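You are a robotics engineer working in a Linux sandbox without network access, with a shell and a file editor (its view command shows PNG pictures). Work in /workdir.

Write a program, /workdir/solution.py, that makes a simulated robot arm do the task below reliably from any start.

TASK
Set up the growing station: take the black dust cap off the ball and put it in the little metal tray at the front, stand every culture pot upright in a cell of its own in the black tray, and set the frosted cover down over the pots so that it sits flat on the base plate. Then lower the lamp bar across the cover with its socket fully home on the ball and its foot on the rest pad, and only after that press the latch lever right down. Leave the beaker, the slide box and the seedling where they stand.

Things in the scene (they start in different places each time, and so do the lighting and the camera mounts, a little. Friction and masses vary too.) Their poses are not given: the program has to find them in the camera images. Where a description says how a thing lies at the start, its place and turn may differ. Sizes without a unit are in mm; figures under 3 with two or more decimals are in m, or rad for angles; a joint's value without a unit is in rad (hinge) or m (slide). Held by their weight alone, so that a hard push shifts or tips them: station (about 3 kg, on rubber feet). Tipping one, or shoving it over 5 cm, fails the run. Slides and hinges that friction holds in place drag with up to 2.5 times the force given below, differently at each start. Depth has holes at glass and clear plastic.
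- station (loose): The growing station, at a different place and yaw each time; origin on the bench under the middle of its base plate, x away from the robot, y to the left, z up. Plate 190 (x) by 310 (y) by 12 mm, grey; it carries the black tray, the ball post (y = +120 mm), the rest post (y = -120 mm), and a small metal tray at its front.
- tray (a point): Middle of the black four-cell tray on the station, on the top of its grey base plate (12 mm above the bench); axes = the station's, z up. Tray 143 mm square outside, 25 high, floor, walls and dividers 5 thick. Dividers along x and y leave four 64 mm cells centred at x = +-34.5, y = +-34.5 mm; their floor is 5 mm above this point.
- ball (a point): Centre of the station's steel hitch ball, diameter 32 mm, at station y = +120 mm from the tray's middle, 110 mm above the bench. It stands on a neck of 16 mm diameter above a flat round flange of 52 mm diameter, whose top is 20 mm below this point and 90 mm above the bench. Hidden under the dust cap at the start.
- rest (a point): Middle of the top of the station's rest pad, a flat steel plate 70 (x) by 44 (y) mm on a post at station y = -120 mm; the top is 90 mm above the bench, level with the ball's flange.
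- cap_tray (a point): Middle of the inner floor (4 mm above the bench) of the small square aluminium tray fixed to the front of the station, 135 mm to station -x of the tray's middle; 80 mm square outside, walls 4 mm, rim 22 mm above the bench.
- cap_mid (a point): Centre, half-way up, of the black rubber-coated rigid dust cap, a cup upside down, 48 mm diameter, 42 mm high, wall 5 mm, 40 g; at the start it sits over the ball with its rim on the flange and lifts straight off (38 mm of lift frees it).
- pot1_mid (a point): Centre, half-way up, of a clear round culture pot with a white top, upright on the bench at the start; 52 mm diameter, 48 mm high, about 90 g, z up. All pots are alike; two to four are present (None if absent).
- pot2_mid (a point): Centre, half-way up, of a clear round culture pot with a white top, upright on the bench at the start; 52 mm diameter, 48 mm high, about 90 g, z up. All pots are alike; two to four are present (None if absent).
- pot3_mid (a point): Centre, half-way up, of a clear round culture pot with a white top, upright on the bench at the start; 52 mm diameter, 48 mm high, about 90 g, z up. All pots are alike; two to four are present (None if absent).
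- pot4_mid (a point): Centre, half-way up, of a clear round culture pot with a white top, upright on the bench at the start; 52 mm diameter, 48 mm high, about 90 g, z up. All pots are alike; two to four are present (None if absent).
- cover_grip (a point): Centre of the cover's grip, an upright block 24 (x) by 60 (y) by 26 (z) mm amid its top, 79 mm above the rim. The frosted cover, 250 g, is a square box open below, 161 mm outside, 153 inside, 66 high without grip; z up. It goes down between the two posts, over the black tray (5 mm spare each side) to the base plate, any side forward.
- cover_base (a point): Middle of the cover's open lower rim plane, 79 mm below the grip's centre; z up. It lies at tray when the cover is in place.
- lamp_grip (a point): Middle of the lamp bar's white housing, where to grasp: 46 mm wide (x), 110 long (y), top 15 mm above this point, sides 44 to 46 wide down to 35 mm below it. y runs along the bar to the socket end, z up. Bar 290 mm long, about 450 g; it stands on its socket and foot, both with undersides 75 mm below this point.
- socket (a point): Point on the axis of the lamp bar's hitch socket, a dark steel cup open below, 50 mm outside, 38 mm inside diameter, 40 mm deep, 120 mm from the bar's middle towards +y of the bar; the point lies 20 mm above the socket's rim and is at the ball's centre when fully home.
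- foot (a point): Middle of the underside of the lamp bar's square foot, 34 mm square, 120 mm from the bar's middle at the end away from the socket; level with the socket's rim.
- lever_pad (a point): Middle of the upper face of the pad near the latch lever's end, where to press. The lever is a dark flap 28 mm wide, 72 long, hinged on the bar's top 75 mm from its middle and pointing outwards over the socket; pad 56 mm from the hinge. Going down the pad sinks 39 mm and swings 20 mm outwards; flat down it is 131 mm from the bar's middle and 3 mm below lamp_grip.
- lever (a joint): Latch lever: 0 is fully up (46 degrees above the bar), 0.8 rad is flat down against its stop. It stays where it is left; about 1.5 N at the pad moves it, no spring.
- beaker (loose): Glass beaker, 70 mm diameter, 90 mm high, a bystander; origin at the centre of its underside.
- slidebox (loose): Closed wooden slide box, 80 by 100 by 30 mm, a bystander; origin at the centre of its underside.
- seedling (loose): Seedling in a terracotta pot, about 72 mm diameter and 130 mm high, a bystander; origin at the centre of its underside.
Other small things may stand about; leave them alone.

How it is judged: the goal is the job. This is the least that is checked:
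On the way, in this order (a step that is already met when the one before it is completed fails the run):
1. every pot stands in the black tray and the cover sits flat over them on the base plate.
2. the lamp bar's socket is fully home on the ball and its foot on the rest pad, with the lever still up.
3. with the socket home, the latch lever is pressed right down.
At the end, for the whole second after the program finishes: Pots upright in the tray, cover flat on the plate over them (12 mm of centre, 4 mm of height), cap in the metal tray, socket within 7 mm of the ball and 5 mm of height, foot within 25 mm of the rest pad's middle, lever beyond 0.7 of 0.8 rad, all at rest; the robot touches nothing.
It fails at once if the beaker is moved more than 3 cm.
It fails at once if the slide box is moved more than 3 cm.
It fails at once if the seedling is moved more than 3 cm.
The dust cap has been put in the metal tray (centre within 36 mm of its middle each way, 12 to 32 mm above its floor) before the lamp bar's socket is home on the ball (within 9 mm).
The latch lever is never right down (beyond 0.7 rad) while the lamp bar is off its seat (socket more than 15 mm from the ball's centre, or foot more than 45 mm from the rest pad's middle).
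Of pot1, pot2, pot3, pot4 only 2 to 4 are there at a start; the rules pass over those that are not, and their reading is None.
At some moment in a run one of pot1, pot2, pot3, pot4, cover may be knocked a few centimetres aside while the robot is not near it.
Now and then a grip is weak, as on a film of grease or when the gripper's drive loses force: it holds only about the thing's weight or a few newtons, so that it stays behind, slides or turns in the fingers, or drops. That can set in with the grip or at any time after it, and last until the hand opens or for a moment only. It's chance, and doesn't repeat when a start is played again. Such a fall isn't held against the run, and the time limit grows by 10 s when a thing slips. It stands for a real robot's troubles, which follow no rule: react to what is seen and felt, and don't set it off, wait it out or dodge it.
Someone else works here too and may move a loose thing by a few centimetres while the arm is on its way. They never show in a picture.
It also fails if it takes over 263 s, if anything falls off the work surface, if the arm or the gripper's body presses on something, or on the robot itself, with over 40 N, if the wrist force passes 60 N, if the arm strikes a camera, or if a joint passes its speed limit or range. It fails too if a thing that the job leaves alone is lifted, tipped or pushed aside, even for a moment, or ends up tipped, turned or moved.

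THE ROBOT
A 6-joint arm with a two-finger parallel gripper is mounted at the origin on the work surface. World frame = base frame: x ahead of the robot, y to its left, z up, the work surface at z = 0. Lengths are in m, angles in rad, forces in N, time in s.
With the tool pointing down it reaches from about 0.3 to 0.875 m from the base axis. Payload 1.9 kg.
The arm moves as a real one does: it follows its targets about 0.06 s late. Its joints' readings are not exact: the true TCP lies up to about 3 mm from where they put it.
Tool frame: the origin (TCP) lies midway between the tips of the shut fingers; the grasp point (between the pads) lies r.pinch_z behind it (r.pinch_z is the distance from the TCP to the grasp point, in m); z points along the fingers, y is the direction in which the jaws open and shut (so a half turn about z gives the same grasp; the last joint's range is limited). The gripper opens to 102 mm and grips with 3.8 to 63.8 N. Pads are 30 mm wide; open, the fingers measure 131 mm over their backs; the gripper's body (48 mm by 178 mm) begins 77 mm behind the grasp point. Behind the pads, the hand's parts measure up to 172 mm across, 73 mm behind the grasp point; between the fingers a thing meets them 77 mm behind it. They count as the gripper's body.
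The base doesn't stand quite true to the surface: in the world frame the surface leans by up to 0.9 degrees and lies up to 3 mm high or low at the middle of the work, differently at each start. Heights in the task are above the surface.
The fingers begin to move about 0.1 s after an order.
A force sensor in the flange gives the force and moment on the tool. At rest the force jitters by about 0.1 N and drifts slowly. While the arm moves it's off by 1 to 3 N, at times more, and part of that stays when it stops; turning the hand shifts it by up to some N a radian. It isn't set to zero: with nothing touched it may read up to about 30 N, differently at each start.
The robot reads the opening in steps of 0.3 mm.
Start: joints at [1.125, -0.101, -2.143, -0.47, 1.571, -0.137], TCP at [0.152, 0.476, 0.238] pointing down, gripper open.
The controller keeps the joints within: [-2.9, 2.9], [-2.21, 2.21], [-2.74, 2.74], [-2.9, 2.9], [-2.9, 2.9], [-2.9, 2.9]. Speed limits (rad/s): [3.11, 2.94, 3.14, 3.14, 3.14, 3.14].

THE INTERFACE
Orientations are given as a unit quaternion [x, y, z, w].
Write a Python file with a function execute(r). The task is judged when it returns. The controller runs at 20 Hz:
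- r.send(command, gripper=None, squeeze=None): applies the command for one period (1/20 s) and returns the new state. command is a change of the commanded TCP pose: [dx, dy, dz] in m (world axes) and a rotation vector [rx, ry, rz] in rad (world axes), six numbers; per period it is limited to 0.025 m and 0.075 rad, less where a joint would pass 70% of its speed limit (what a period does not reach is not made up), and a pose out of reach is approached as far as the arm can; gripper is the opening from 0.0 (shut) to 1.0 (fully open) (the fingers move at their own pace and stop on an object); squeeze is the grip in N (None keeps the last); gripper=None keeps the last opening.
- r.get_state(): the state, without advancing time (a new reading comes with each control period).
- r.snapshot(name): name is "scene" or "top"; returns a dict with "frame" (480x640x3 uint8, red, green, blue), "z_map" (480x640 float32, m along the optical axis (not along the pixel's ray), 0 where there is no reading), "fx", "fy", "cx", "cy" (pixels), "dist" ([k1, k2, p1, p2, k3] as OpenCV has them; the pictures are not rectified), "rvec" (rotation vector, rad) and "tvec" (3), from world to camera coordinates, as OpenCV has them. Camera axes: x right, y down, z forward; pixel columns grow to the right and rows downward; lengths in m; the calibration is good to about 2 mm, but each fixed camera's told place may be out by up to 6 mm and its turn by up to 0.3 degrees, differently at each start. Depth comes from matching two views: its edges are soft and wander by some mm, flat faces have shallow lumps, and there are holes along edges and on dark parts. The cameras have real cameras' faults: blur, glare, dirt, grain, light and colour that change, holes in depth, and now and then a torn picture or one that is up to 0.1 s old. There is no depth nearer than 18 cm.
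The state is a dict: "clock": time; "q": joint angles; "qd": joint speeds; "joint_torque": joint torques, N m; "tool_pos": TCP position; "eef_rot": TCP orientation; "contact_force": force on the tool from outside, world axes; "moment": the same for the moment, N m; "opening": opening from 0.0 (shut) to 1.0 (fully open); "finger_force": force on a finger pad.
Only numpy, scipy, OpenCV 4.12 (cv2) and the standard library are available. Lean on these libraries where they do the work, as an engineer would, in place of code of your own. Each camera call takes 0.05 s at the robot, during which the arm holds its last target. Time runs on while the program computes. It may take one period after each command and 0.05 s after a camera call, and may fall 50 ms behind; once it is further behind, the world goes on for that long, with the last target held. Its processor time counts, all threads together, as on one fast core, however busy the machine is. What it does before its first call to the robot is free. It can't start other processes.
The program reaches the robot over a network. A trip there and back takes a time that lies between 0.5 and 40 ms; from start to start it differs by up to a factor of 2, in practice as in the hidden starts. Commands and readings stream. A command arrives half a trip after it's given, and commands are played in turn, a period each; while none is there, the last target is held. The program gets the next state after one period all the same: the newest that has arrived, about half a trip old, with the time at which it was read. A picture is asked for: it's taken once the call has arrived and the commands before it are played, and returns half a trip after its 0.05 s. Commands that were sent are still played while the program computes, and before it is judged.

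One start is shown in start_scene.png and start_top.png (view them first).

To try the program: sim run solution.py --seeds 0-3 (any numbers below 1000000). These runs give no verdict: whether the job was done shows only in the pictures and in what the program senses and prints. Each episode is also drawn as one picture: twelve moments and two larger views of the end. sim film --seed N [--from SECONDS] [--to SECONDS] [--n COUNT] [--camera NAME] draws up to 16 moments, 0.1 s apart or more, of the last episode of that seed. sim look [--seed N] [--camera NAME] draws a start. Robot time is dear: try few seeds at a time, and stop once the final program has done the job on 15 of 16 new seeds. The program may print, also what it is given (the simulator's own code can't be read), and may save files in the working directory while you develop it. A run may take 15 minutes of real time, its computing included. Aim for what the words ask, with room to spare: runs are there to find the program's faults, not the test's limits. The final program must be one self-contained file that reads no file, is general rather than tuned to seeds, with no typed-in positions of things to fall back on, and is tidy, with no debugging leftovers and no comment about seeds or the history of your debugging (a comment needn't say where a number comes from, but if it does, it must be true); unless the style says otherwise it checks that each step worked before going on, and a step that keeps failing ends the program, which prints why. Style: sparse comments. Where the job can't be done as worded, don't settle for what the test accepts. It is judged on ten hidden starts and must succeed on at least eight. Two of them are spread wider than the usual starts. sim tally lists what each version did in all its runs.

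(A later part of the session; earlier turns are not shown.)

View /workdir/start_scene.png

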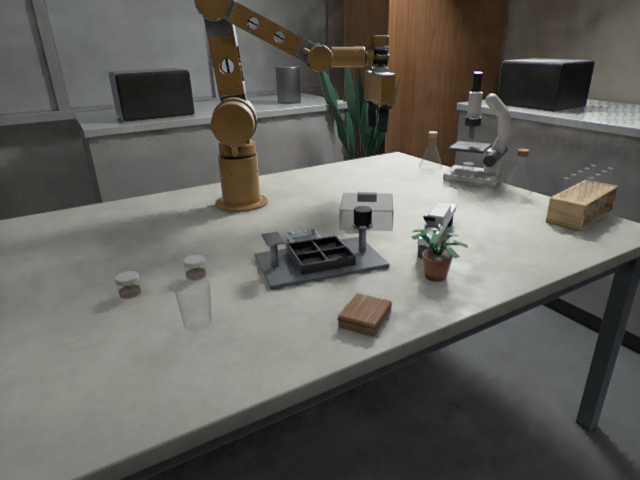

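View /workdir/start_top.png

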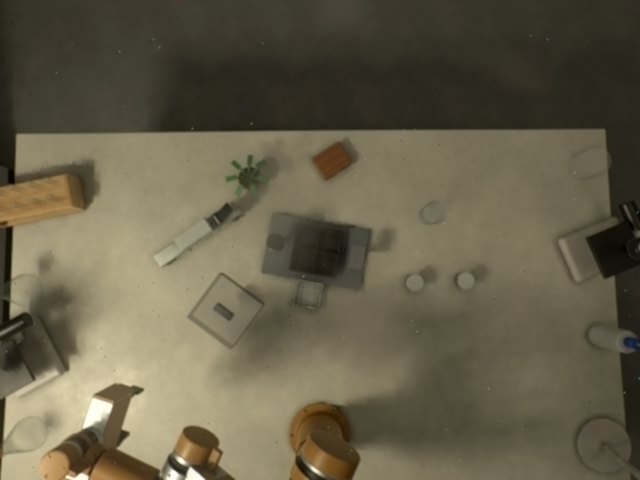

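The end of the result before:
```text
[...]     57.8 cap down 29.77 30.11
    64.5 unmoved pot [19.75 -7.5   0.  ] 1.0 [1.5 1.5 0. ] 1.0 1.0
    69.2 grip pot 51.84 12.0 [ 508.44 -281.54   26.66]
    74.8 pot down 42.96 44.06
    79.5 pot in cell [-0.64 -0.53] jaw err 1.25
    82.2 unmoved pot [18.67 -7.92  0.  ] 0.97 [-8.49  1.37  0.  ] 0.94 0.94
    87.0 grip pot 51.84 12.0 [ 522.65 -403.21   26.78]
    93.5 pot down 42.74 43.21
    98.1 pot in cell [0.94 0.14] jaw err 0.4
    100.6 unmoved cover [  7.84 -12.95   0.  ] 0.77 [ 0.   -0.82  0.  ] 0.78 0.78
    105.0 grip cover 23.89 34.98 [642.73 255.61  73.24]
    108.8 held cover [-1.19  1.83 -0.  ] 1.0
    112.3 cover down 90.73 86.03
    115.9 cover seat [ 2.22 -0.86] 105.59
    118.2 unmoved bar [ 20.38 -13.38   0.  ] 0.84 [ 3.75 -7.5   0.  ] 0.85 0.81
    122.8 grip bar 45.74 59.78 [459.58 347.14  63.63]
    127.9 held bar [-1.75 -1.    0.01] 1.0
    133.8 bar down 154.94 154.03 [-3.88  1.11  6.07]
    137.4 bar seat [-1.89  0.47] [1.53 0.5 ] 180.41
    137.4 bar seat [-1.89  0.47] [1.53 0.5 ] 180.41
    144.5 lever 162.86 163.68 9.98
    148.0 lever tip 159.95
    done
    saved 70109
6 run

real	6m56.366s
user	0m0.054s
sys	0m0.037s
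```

```bash
cd /workdir; cat > tr.py <<'E'
import pickle,sys,numpy as np
np.set_printoptions(suppress=True,linewidth=200)
for a in sys.argv[1:]:
    s,t0,t1=a.split(',');st=pickle.load(open(f'data/run{s}/states.pkl','rb'));print('seed',s);f0=None
    for x in st:
        if float(t0)<x['clock']<float(t1):
            if f0 is None:f0=x['contact_force'];m0=x['moment']
            print(round(x['clock'],2),round(x['opening']*102,1),round(x['finger_force'],1),(x['tool_pos']*1e3).round(1),(x['contact_force']-f0).round(1),(x['moment']-m0).round(2))
E
python3 tr.py 7,60,61.2 7,75.4,77.2 10,102.2,104 10,123.4,124.8 10,131.5,135.4
```

```text
seed 7
60.02 57.9 0.0 [ 471.5 -413.4   21.4] [0. 0. 0.] [0. 0. 0.]
60.08 51.8 12.0 [ 471.5 -413.4   21.4] [ 0.1  0.  -0.1] [0.   0.03 0.01]
60.12 51.8 12.0 [ 471.5 -413.4   21.4] [ 0.  -0.1 -0.3] [ 0.02 -0.    0.01]
60.17 51.8 12.0 [ 471.5 -413.4   21.4] [ 0.1 -0.2 -0.5] [0.01 0.01 0.01]
60.23 51.8 6.7 [ 471.5 -413.4   21.5] [ 0.2  0.1 -0.6] [ 0.02 -0.05  0.  ]
60.27 51.8 2.5 [ 471.6 -413.4   22.1] [-0.2 -0.1 -1.1] [-0.02 -0.    0.01]
60.33 51.8 2.2 [ 471.4 -413.3   23.5] [ 0.2  0.3 -1.5] [ 0.01 -0.05  0.01]
60.38 51.8 2.2 [ 471.4 -413.2   26.7] [-0.6  1.4 -2.3] [ 0.02 -0.02  0.01]
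60.42 51.8 2.2 [ 471.3 -413.2   31.7] [-0.6  1.6 -1.4] [0.   0.03 0.01]
60.48 51.8 2.2 [ 471.3 -413.2   38.7] [-0.7  0.6 -2. ] [-0.    0.06  0.  ]
60.52 43.7 0.0 [ 471.4 -413.3   47.4] [ 0.6  0.6 -1.1] [ 0.04 -0.02  0.01]
60.58 17.0 0.0 [ 471.9 -413.8   57.4] [ 0.4  1.4 -1.5] [0.06 0.05 0.01]
60.62 5.8 0.0 [ 473.5 -415.6   65. ] [-0.4  0.4  2.3] [-0.01 -0.    0.  ]
60.67 12.5 0.0 [ 473.8 -416.    66.3] [0.1 0.3 0.8] [-0.02 -0.01 -0.  ]
60.73 24.4 0.0 [ 473.  -415.    63.7] [-0.1  0.4  0.7] [0.01 0.02 0.01]
60.77 38.4 0.0 [ 472.1 -414.    60.5] [ 0.4  1.3 -0.2] [0.01 0.01 0.01]
60.83 51.3 0.0 [ 471.4 -413.3   58.3] [ 0.5 -0.4 -0.8] [0.01 0.01 0.  ]
60.88 56.9 0.0 [ 471.1 -412.9   57.2] [-0.   0.4 -0.7] [0.01 0.01 0.01]
60.92 58.7 0.0 [ 471.1 -412.9   57.1] [ 0.2  0.4 -0. ] [ 0.   -0.    0.01]
60.98 59.5 0.0 [ 471.  -413.    57.1] [ 0.   0.2 -0.5] [ 0.   -0.    0.01]
61.02 59.5 0.0 [ 470.9 -413.1   57.4] [ 0.1  0.3 -0.7] [-0.   -0.01  0.01]
61.08 59.7 0.0 [ 470.6 -413.    58.3] [-0.4 -0.5 -1.5] [-0.  0.  0.]
61.12 59.7 0.0 [ 470.3 -412.8   60.4] [-0.2  0.9 -1.6] [-0.01  0.01  0.01]
61.17 59.7 0.0 [ 470.  -412.6   64.2] [-0.7  0.3 -1.7] [-0.    0.02 -0.  ]
seed 7
75.42 51.8 12.0 [659.6  -9.3  67.1] [0. 0. 0.] [0. 0. 0.]
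75.47 51.8 12.0 [659.6  -9.3  66.3] [ 0.   0.2 -0.2] [ 0.01 -0.    0.01]
75.52 51.8 12.0 [659.5  -9.3  65.5] [-0.1 -0.1 -0.3] [ 0.01 -0.01  0.01]
75.57 51.8 12.0 [659.5  -9.3  64.8] [-0.5 -0.3 -0.1] [ 0.01 -0.01 -0.  ]
75.62 51.8 12.0 [659.6  -9.3  64. ] [-0.2 -0.3 -0.2] [ 0.01 -0.    0.  ]
75.67 51.8 12.0 [659.6  -9.3  63.3] [-0.2 -0.2  0.5] [ 0.   -0.    0.01]
75.72 51.8 12.0 [659.6  -9.3  62.6] [ 0.2 -0.2  0.4] [ 0.01 -0.01  0.01]
75.77 51.8 12.0 [659.6  -9.3  61.9] [0.  0.1 0.3] [ 0.01 -0.01  0.02]
75.82 51.8 12.0 [659.6  -9.3  61.2] [-0.2  0.1 -0. ] [0.01 0.   0.01]
75.87 51.8 12.0 [659.9  -9.3  60.3] [-0.3  0.2  0.1] [ 0.01 -0.    0.01]
75.92 51.8 12.0 [660.1  -9.2  58.4] [ 0.2 -0.1 -0.4] [ 0.01 -0.02  0.01]
75.97 51.8 12.0 [659.9  -9.2  55.8] [-0.4 -0.3 -1. ] [ 0.01 -0.01  0.  ]
76.02 51.8 12.0 [659.5  -9.1  53. ] [-0.4 -0.3 -0.1] [ 0.01 -0.01  0.01]
76.07 51.8 12.0 [659.1  -9.1  50.9] [-0.3 -0.4 -0.3] [0.01 0.   0.01]
76.12 51.8 12.0 [659.   -9.1  49.8] [ 0.  -0.4 -0.6] [ 0.01 -0.01  0.02]
76.17 51.8 12.0 [659.1  -9.1  49.5] [ 0.  -0.1 -0.4] [ 0.01 -0.01  0.01]
76.22 51.8 12.0 [659.4  -9.1  49.4] [ 0.1 -0.2 -0.1] [ 0.   -0.02  0.  ]
76.27 51.8 12.0 [659.6  -9.1  49.1] [-0.  -0.   0.2] [ 0.01 -0.02  0.02]
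76.32 51.8 12.0 [659.6  -9.1  48.6] [-0.3 -0.4  0. ] [ 0.01 -0.01  0.01]
76.37 51.8 12.0 [659.6  -9.1  47.9] [-0.4 -0.5 -0.4] [ 0.01 -0.01  0.01]
76.42 51.8 12.0 [659.6  -9.1  47.2] [-0.5 -0.5 -0.7] [ 0.01 -0.01  0.01]
76.47 51.8 12.0 [659.5  -9.1  46.3] [ 0.  0. -1.] [ 0.02 -0.01  0.  ]
76.52 51.8 12.0 [659.5  -9.   45.5] [ 0.5  0.3 -0.5] [ 0.02 -0.02  0.01]
76.57 51.8 12.0 [659.5  -9.   44.9] [-0.3 -0.1  1.3] [-0.    0.04  0.01]
76.62 51.8 12.0 [659.6  -9.   44.3] [-0.4  0.2  1.7] [0.16 0.06 0.01]
76.67 51.8 12.0 [659.6  -9.   43.6] [-0.6  0.3  1.5] [0.15 0.07 0.01]
76.72 51.8 12.0 [659.7  -9.   43. ] [-0.4  0.5  1.6] [0.16 0.07 0.  ]
76.77 51.8 12.0 [659.7  -9.   42.3] [-0.6  0.6  1.7] [0.15 0.08 0.  ]
76.82 51.8 12.0 [659.7  -9.   41.5] [-0.8  0.   1.9] [ 0.07  0.04 -0.  ]
76.87 51.8 15.1 [659.9  -9.   41. ] [-2.1 -0.1  7.2] [0.29 0.28 0.02]
76.92 51.8 15.0 [660.5  -9.   41. ] [-1.1  0.3  6.6] [0.26 0.14 0.01]
76.97 51.8 12.1 [660.3  -9.   41.1] [-0.3 -0.1  0.4] [ 0.02 -0.01 -0.  ]
77.02 51.8 12.0 [660.1  -9.   41.3] [-0.4  0.1 -0.4] [ 0.02  0.01 -0.  ]
77.07 57.2 0.0 [660.2  -9.   41.5] [-0.6  0.2  0.6] [ 0.02  0.01 -0.  ]
77.12 60.2 0.0 [660.2  -9.   41.7] [-0.6  0.4  0.7] [ 0.01  0.   -0.  ]
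77.17 61.5 0.0 [660.2  -9.   41.7] [-0.7  0.4  0.6] [ 0.01  0.01 -0.  ]
seed 10
102.23 23.9 14.0 [596.7 -62.6 113.8] [0. 0. 0.] [0. 0. 0.]
102.28 23.9 14.0 [596.7 -62.6 113.3] [0.4 0.6 0.1] [-0.01 -0.01  0.01]
102.33 23.9 14.0 [596.6 -62.6 112.9] [0.3 0.4 0. ] [-0.01  0.    0.02]
102.38 23.9 14.0 [596.6 -62.6 112.4] [ 0.6  0.5 -0.3] [-0.01  0.    0.01]
102.43 23.9 14.0 [596.6 -62.6 112. ] [ 0.4  0.7 -0.4] [-0.    0.    0.03]
102.48 23.9 14.0 [596.6 -62.6 111.5] [ 0.3  0.7 -0. ] [-0.   -0.    0.02]
102.53 23.9 14.0 [596.6 -62.6 111.1] [0.2 0.6 0.1] [-0.01  0.01  0.02]
102.58 23.9 14.0 [596.6 -62.6 110.6] [ 0.2  0.3 -0.1] [-0.01 -0.    0.01]
102.63 23.9 14.0 [596.6 -62.5 110.2] [0.2 0.3 0. ] [-0.01  0.01  0.02]
102.68 23.9 14.0 [596.6 -62.5 109.7] [ 0.3  0.2 -0.2] [-0.01 -0.    0.02]
102.73 23.9 14.0 [596.6 -62.5 109.2] [ 0.5  0.4 -0.2] [-0.    0.    0.02]
102.78 23.9 14.0 [596.6 -62.5 108.8] [ 0.7  0.6 -0.2] [-0.01  0.01  0.02]
102.83 23.9 14.0 [596.6 -62.5 108.4] [0.5 0.4 0.1] [-0.01  0.01  0.03]
102.88 23.9 14.0 [596.6 -62.5 107.9] [ 0.9  0.6 -0.1] [-0.01  0.    0.03]
102.93 23.9 14.0 [596.6 -62.5 107.4] [ 0.5  0.6 -0.3] [-0.01  0.    0.03]
102.98 23.9 14.0 [596.6 -62.5 107. ] [0.4 0.7 0. ] [-0.01  0.02  0.02]
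103.03 23.9 14.0 [596.8 -62.6 106.4] [0.1 0.5 0.2] [-0.01  0.01  0.02]
103.08 23.9 14.0 [597.1 -62.6 105. ] [0.5 0.6 0.7] [-0.01  0.    0.02]
103.13 23.9 14.0 [597.1 -62.6 102.5] [0.6 0.6 0.8] [-0.03 -0.03  0.02]
103.18 23.9 14.0 [596.7 -62.5  99. ] [ 0.2  0.6 -0.3] [-0.01 -0.01  0.01]
103.23 23.9 14.0 [596.1 -62.3  95.6] [ 0.7  0.6 -0.7] [-0.01  0.01  0.02]
103.28 23.9 14.0 [595.6 -62.2  93.1] [ 0.4  1.1 -0.9] [-0.01  0.01  0.02]
103.33 23.9 14.0 [595.9 -62.3  92.1] [0.3 0.8 3.2] [-0.18 -0.   -0.01]
103.38 23.9 14.0 [596.3 -62.4  92. ] [0.2 0.3 2.8] [-0.24  0.03 -0.03]
103.43 23.9 14.0 [596.5 -62.4  92. ] [ 0.4 -0.1  2. ] [-0.23  0.02 -0.02]
103.48 23.9 14.0 [596.6 -62.4  92.1] [0.5 0.3 1.5] [-0.13  0.03 -0.01]
103.53 23.9 14.0 [596.7 -62.4  92. ] [0.1 1.  2.4] [-0.11  0.02  0.01]
103.58 23.9 14.0 [596.9 -62.5  91.7] [-0.4  1.1  3.6] [-0.15  0.02 -0.01]
103.63 23.9 14.0 [596.9 -62.5  91.4] [0.1 1.6 3.5] [-0.08 -0.13  0.05]
103.68 23.9 14.0 [596.8 -62.4  91.6] [0.7 0.3 1.6] [-0.25 -0.26  0.04]
103.73 23.9 14.0 [596.5 -62.4  91.9] [0.6 0.3 0.4] [-0.08 -0.06  0.03]
103.78 28.5 0.0 [596.5 -62.4  92.3] [0.4 0.3 3.3] [-0.01  0.01  0.02]
103.83 32.0 0.0 [596.6 -62.4  92.5] [0.4 0.5 3.1] [-0.01  0.01  0.02]
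103.88 33.3 0.0 [596.5 -62.4  92.4] [0.3 0.3 3. ] [-0.    0.01  0.02]
103.93 33.8 0.0 [596.4 -62.3  92.3] [0.5 0.4 2.7] [-0.01  0.02  0.01]
103.98 33.8 0.0 [596.4 -62.3  92.3] [0.5 0.6 2.9] [0.   0.01 0.01]
seed 10
123.43 46.0 59.3 [597.4 -60.  171.7] [0. 0. 0.] [0. 0. 0.]
123.48 46.0 59.3 [597.7 -60.  170.4] [-0.5 -0.4  0.2] [-0.01 -0.02  0.  ]
123.53 46.0 59.3 [597.7 -59.9 168.1] [0.7 0.4 0.2] [-0.   -0.04 -0.  ]
123.58 46.0 59.3 [597.2 -59.8 165. ] [ 0.4 -0.1 -0.8] [-0.01 -0.02 -0.01]
123.63 46.0 59.3 [596.7 -59.7 162.2] [-0.5  0.8 -1.1] [-0.02 -0.   -0.01]
123.68 46.0 59.3 [596.4 -59.6 160.3] [ 0.1  1.2 -0.8] [-0.02  0.01 -0.03]
123.73 46.0 59.3 [596.4 -59.6 159.4] [ 0.2  0.3 -0.7] [-0.01  0.01 -0.02]
123.78 46.0 59.3 [596.7 -59.6 159.4] [ 0.1  0.4 -0.7] [-0.01  0.   -0.01]
123.83 46.0 59.3 [597.  -59.7 159.6] [ 0.   0.3 -0.2] [-0.01 -0.   -0.02]
123.88 46.0 59.3 [597.1 -59.8 159.8] [ 0.1  0.5 -0.2] [-0.01 -0.01 -0.02]
123.93 46.0 59.3 [597.3 -59.8 159.9] [ 0.3  0.6 -0.3] [-0.01 -0.   -0.02]
123.98 46.0 59.3 [597.3 -59.8 159.8] [ 0.4  0.6 -0.5] [-0.01 -0.01 -0.02]
124.03 46.0 59.3 [597.3 -59.8 159.5] [ 0.6  0.4 -0.2] [-0.01 -0.   -0.02]
124.08 46.0 59.3 [597.2 -59.8 159.1] [ 0.3  0.5 -0.4] [-0.01  0.01 -0.02]
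124.13 46.0 59.3 [597.2 -59.7 158.7] [ 0.3  0.2 -0.4] [-0.01  0.   -0.02]
124.18 46.0 59.3 [597.1 -59.7 158.3] [ 0.2  0.6 -0.5] [-0.01 -0.   -0.01]
124.23 46.0 59.3 [597.1 -59.7 157.9] [-0.   0.4 -0.5] [-0.01 -0.   -0.02]
124.28 46.0 59.3 [597.1 -59.7 157.5] [ 0.3  0.5 -0.4] [ 0.03 -0.01 -0.03]
124.33 46.0 59.3 [597.1 -59.7 157.3] [0.3 0.4 0.3] [0.06 0.05 0.  ]
124.38 46.0 59.3 [597.2 -59.7 157.1] [0.  0.3 0.8] [0.12 0.08 0.01]
124.43 46.0 59.3 [597.3 -59.8 156.9] [-0.1  0.4  1.4] [0.16 0.12 0.03]
124.48 46.0 59.2 [597.4 -59.8 156.8] [-1.4  0.8  5.2] [ 0.33  0.65 -0.04]
124.53 46.0 59.1 [597.5 -59.8 156.8] [-2.2  1.   6.5] [ 0.4   0.73 -0.07]
124.58 46.0 59.3 [597.4 -59.8 156.9] [0.9 0.5 1.6] [ 0.17 -0.15 -0.05]
124.63 46.0 59.3 [597.1 -59.7 157. ] [0.7 0.5 1.1] [ 0.16 -0.06 -0.06]
124.68 50.6 0.0 [597.2 -59.8 157.2] [0.  0.6 5.5] [-0.04  0.   -0.01]
124.73 54.1 0.0 [597.3 -59.8 157.5] [0.2 0.6 5.1] [-0.02  0.   -0.01]
124.78 55.4 0.0 [597.4 -59.8 157.7] [0.3 0.6 4.9] [-0.03 -0.   -0.  ]
seed 10
131.52 0.5 1.0 [610.2  44.8 202.7] [0. 0. 0.] [0. 0. 0.]
131.57 0.5 1.0 [610.6  45.6 201.4] [-0.3 -0.3 -0.2] [0.   0.07 0.01]
131.62 0.5 1.1 [610.7  46.3 199.9] [-0.1 -0.  -0.5] [ 0.04 -0.04  0.  ]
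131.67 0.5 1.1 [610.8  47.1 198.3] [ 0.2  0.2 -0. ] [ 0.05 -0.14 -0.01]
131.72 0.5 1.1 [610.7  47.8 196.8] [ 1.5  0.5 -0.8] [ 0.05 -0.27 -0.01]
131.77 0.5 1.0 [610.8  48.5 195.7] [ 1.3  1.  -0.8] [ 0.11 -0.31 -0.02]
131.82 0.5 1.0 [610.8  49.1 194.9] [ 1.   0.5 -1.1] [ 0.01 -0.28 -0.02]
131.87 0.5 1.0 [610.9  49.7 194. ] [ 1.3  0.2 -0.4] [-0.04 -0.3  -0.02]
131.92 0.5 1.0 [610.9  50.4 193. ] [ 1.6 -0.1 -0.4] [-0.01 -0.34 -0.02]
131.97 0.5 1.0 [611.  51. 192.] [ 2.1 -0.1 -0.9] [ 0.02 -0.37 -0.02]
132.02 0.5 1.0 [611.   51.6 191. ] [ 2.1 -0.4 -0.9] [ 0.01 -0.39 -0.01]
132.07 0.5 1.0 [611.   52.2 189.9] [ 1.9  0.2 -0.5] [ 0.03 -0.4  -0.02]
132.12 0.5 1.0 [611.   52.8 188.8] [ 2.   0.4 -0.9] [ 0.04 -0.42 -0.02]
132.17 0.5 1.0 [611.   53.4 187.7] [ 1.9  0.3 -0.2] [ 0.04 -0.42 -0.02]
132.22 0.5 1.0 [611.   53.9 186.7] [ 2.   0.4 -0.4] [ 0.06 -0.41 -0.01]
132.27 0.5 1.0 [611.1  54.4 185.6] [ 1.7  0.5 -1. ] [ 0.06 -0.41 -0.01]
132.32 0.5 1.0 [611.1  54.9 184.5] [ 2.2  0.1 -1.2] [ 0.05 -0.42 -0.01]
132.37 0.5 1.0 [611.1  55.4 183.4] [ 2.1  0.3 -1. ] [ 0.06 -0.4  -0.01]
132.42 0.5 1.0 [611.1  55.8 182.3] [ 2.7  0.2 -0.8] [ 0.05 -0.41 -0.01]
132.47 0.5 1.0 [611.2  56.2 181.2] [ 2.5  1.  -1.4] [ 0.04 -0.42 -0.02]
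132.52 0.5 1.0 [611.2  56.6 180.1] [ 1.9  0.7 -0.9] [ 0.04 -0.4  -0.02]
132.57 0.5 1.0 [611.2  57.  179. ] [ 1.7  0.6 -1.1] [ 0.02 -0.41 -0.02]
132.62 0.5 1.0 [611.2  57.3 177.9] [ 1.2  0.8 -1.3] [ 0.01 -0.42 -0.02]
132.67 0.5 1.0 [611.2  57.7 176.7] [ 1.5  0.  -1.3] [ 0.02 -0.39 -0.01]
132.72 0.5 1.0 [611.3  58.  175.6] [ 1.7  0.1 -1.1] [-0.01 -0.4  -0.02]
132.77 0.5 1.0 [611.3  58.2 174.5] [ 1.6  0.7 -1.3] [-0.   -0.39 -0.02]
132.82 0.5 1.0 [611.1  58.5 173.6] [ 1.8  0.5 -1.7] [ 0.08 -0.39 -0.02]
132.87 0.5 1.0 [611.   58.5 173.2] [ 1.7  0.8 -1.7] [ 0.12 -0.37 -0.01]
132.92 0.5 0.9 [611.1  58.5 173.2] [ 1.1  0.8 -1.6] [ 0.09 -0.24 -0.01]
132.97 0.5 0.9 [611.1  58.5 173.2] [ 0.8  0.6 -1.7] [ 0.1  -0.18 -0.02]
133.02 0.5 1.0 [611.2  58.5 173.1] [ 0.4  0.9 -1.4] [ 0.14 -0.13 -0.01]
133.07 0.5 1.0 [611.2  58.5 172.9] [ 0.2  1.6 -1.3] [ 0.22 -0.11 -0.01]
133.12 0.5 1.0 [611.2  58.6 172.7] [ 0.1  1.7 -1.1] [ 0.26 -0.09 -0.01]
133.17 0.5 1.0 [611.2  58.6 172.4] [ 0.1  1.7 -0.9] [ 0.29 -0.09 -0.01]
133.22 0.5 1.0 [611.2  58.6 172.1] [-0.2  1.9 -1.2] [ 0.3  -0.11 -0.01]
133.27 0.5 1.0 [611.2  58.6 171.8] [-0.   1.9 -0.8] [ 0.31 -0.1  -0.01]
133.32 0.5 1.0 [611.2  58.6 171.6] [-0.1  1.5 -0.9] [ 0.31 -0.1   0.  ]
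133.37 0.5 1.0 [611.2  58.6 171.3] [ 0.2  1.8 -0.9] [ 0.3 -0.1  0. ]
133.42 0.5 1.0 [611.3  58.6 171.1] [ 0.3  1.7 -0.8] [ 0.3 -0.1  0. ]
133.47 0.5 1.0 [611.3  58.6 170.9] [ 0.5  1.7 -0.7] [ 0.32 -0.09  0.  ]
133.52 0.5 1.0 [611.3  58.6 170.6] [ 0.9  1.7 -0.8] [ 0.29 -0.1   0.  ]
133.57 0.5 1.0 [611.3  58.6 170.4] [ 0.5  1.8 -1. ] [ 0.32 -0.11  0.  ]
133.62 0.5 1.0 [611.3  58.6 170.1] [ 0.5  1.7 -1.5] [ 0.31 -0.12  0.  ]
133.67 0.5 1.0 [611.3  58.6 169.9] [ 0.2  2.3 -1.2] [ 0.33 -0.12 -0.  ]
133.72 0.5 1.0 [611.3  58.6 169.6] [ 0.5  1.8 -1.4] [ 0.33 -0.13 -0.  ]
133.77 0.5 1.0 [611.3  58.6 169.4] [ 0.6  1.8 -1.3] [ 0.33 -0.14  0.01]
133.82 0.5 1.0 [611.3  58.6 169.1] [ 0.6  1.5 -1.3] [ 0.31 -0.14  0.  ]
133.87 0.5 1.0 [611.3  58.5 168.9] [ 0.7  2.1 -1.1] [ 0.35 -0.15 -0.  ]
133.92 0.5 1.0 [611.3  58.5 168.6] [ 0.6  2.  -1.2] [ 0.33 -0.15 -0.  ]
133.97 0.5 1.0 [611.3  58.5 168.4] [ 0.6  2.1 -1.2] [ 0.32 -0.16 -0.  ]
134.02 0.5 1.0 [611.3  58.5 168.1] [ 0.7  2.  -1.4] [ 0.35 -0.15 -0.  ]
134.07 0.5 1.0 [611.3  58.5 167.9] [ 0.7  1.9 -1.3] [ 0.35 -0.17 -0.  ]
134.12 0.5 1.0 [611.3  58.5 167.6] [ 0.7  1.9 -1.2] [ 0.34 -0.17  0.  ]
134.17 0.5 1.0 [611.3  58.5 167.4] [ 0.8  1.8 -1.2] [ 0.36 -0.18  0.01]
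134.22 0.5 1.0 [611.3  58.5 167.1] [ 1.   1.9 -0.9] [ 0.35 -0.18  0.01]
134.27 0.5 1.0 [611.2  58.5 166.9] [ 1.4  1.8 -1.1] [ 0.37 -0.18  0.01]
134.32 0.5 1.0 [611.2  58.5 166.6] [ 1.3  1.7 -1.1] [ 0.37 -0.18  0.01]
134.37 0.5 1.0 [611.2  58.5 166.4] [ 1.1  2.  -1. ] [ 0.38 -0.19  0.01]
134.42 0.5 1.0 [611.2  58.5 166.1] [ 0.7  1.7 -0.8] [ 0.35 -0.18  0.02]
134.47 0.5 1.0 [611.2  58.5 165.9] [ 0.9  1.5 -0.9] [ 0.36 -0.2   0.01]
134.52 0.5 1.0 [611.2  58.5 165.6] [ 0.9  1.8 -1. ] [ 0.38 -0.2   0.01]
134.57 0.5 1.0 [611.2  58.5 165.4] [ 0.9  2.1 -0.7] [ 0.39 -0.2   0.01]
134.62 0.5 1.0 [611.2  58.5 165.1] [ 1.2  2.5 -0.6] [ 0.4  -0.2   0.01]
134.67 0.5 1.0 [611.2  58.5 164.9] [ 0.8  2.1 -0.7] [ 0.4  -0.21  0.  ]
134.72 0.5 1.3 [611.2  58.5 164.6] [ 1.3  2.3 -0.4] [ 0.4  -0.2   0.01]
134.77 0.5 2.2 [611.3  58.5 164.5] [-0.3  2.   1.6] [ 0.36  0.08 -0.  ]
134.82 0.5 2.7 [611.5  58.5 164.5] [-0.5  2.2  2.5] [ 0.39  0.16 -0.01]
134.87 0.5 3.2 [611.6  58.5 164.4] [-1.1  2.   3.3] [ 0.37  0.2  -0.02]
134.92 0.5 3.6 [611.7  58.5 164.4] [-1.4  2.1  4.3] [ 0.36  0.25 -0.03]
134.97 0.5 4.0 [611.9  58.4 164.4] [-1.6  2.1  4.8] [ 0.37  0.31 -0.05]
135.02 0.5 4.5 [612.   58.4 164.4] [-1.7  2.3  6. ] [ 0.35  0.38 -0.07]
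135.07 0.5 4.9 [612.1  58.4 164.3] [-1.9  2.1  6.5] [ 0.35  0.41 -0.08]
135.12 0.5 3.4 [612.   58.4 164.4] [-1.1  1.8  4. ] [ 0.32  0.21 -0.04]
135.17 0.5 2.2 [611.7  58.4 164.4] [2.6 2.1 1.1] [ 0.4  -0.56  0.  ]
135.22 0.5 0.9 [611.2  58.4 164.6] [ 2.5  1.3 -1.5] [ 0.22 -0.43  0.01]
135.27 0.5 0.0 [610.   58.1 165.1] [ 0.8  0.  -4.5] [-0.1  -0.13 -0.01]
135.32 0.5 0.0 [609.3  58.1 167.7] [ 0.3 -0.1 -4.8] [-0.07 -0.13  0.01]
135.37 0.5 0.0 [609.5  58.1 172.9] [ 0.9  0.  -3.9] [-0.05 -0.15  0.01]
```

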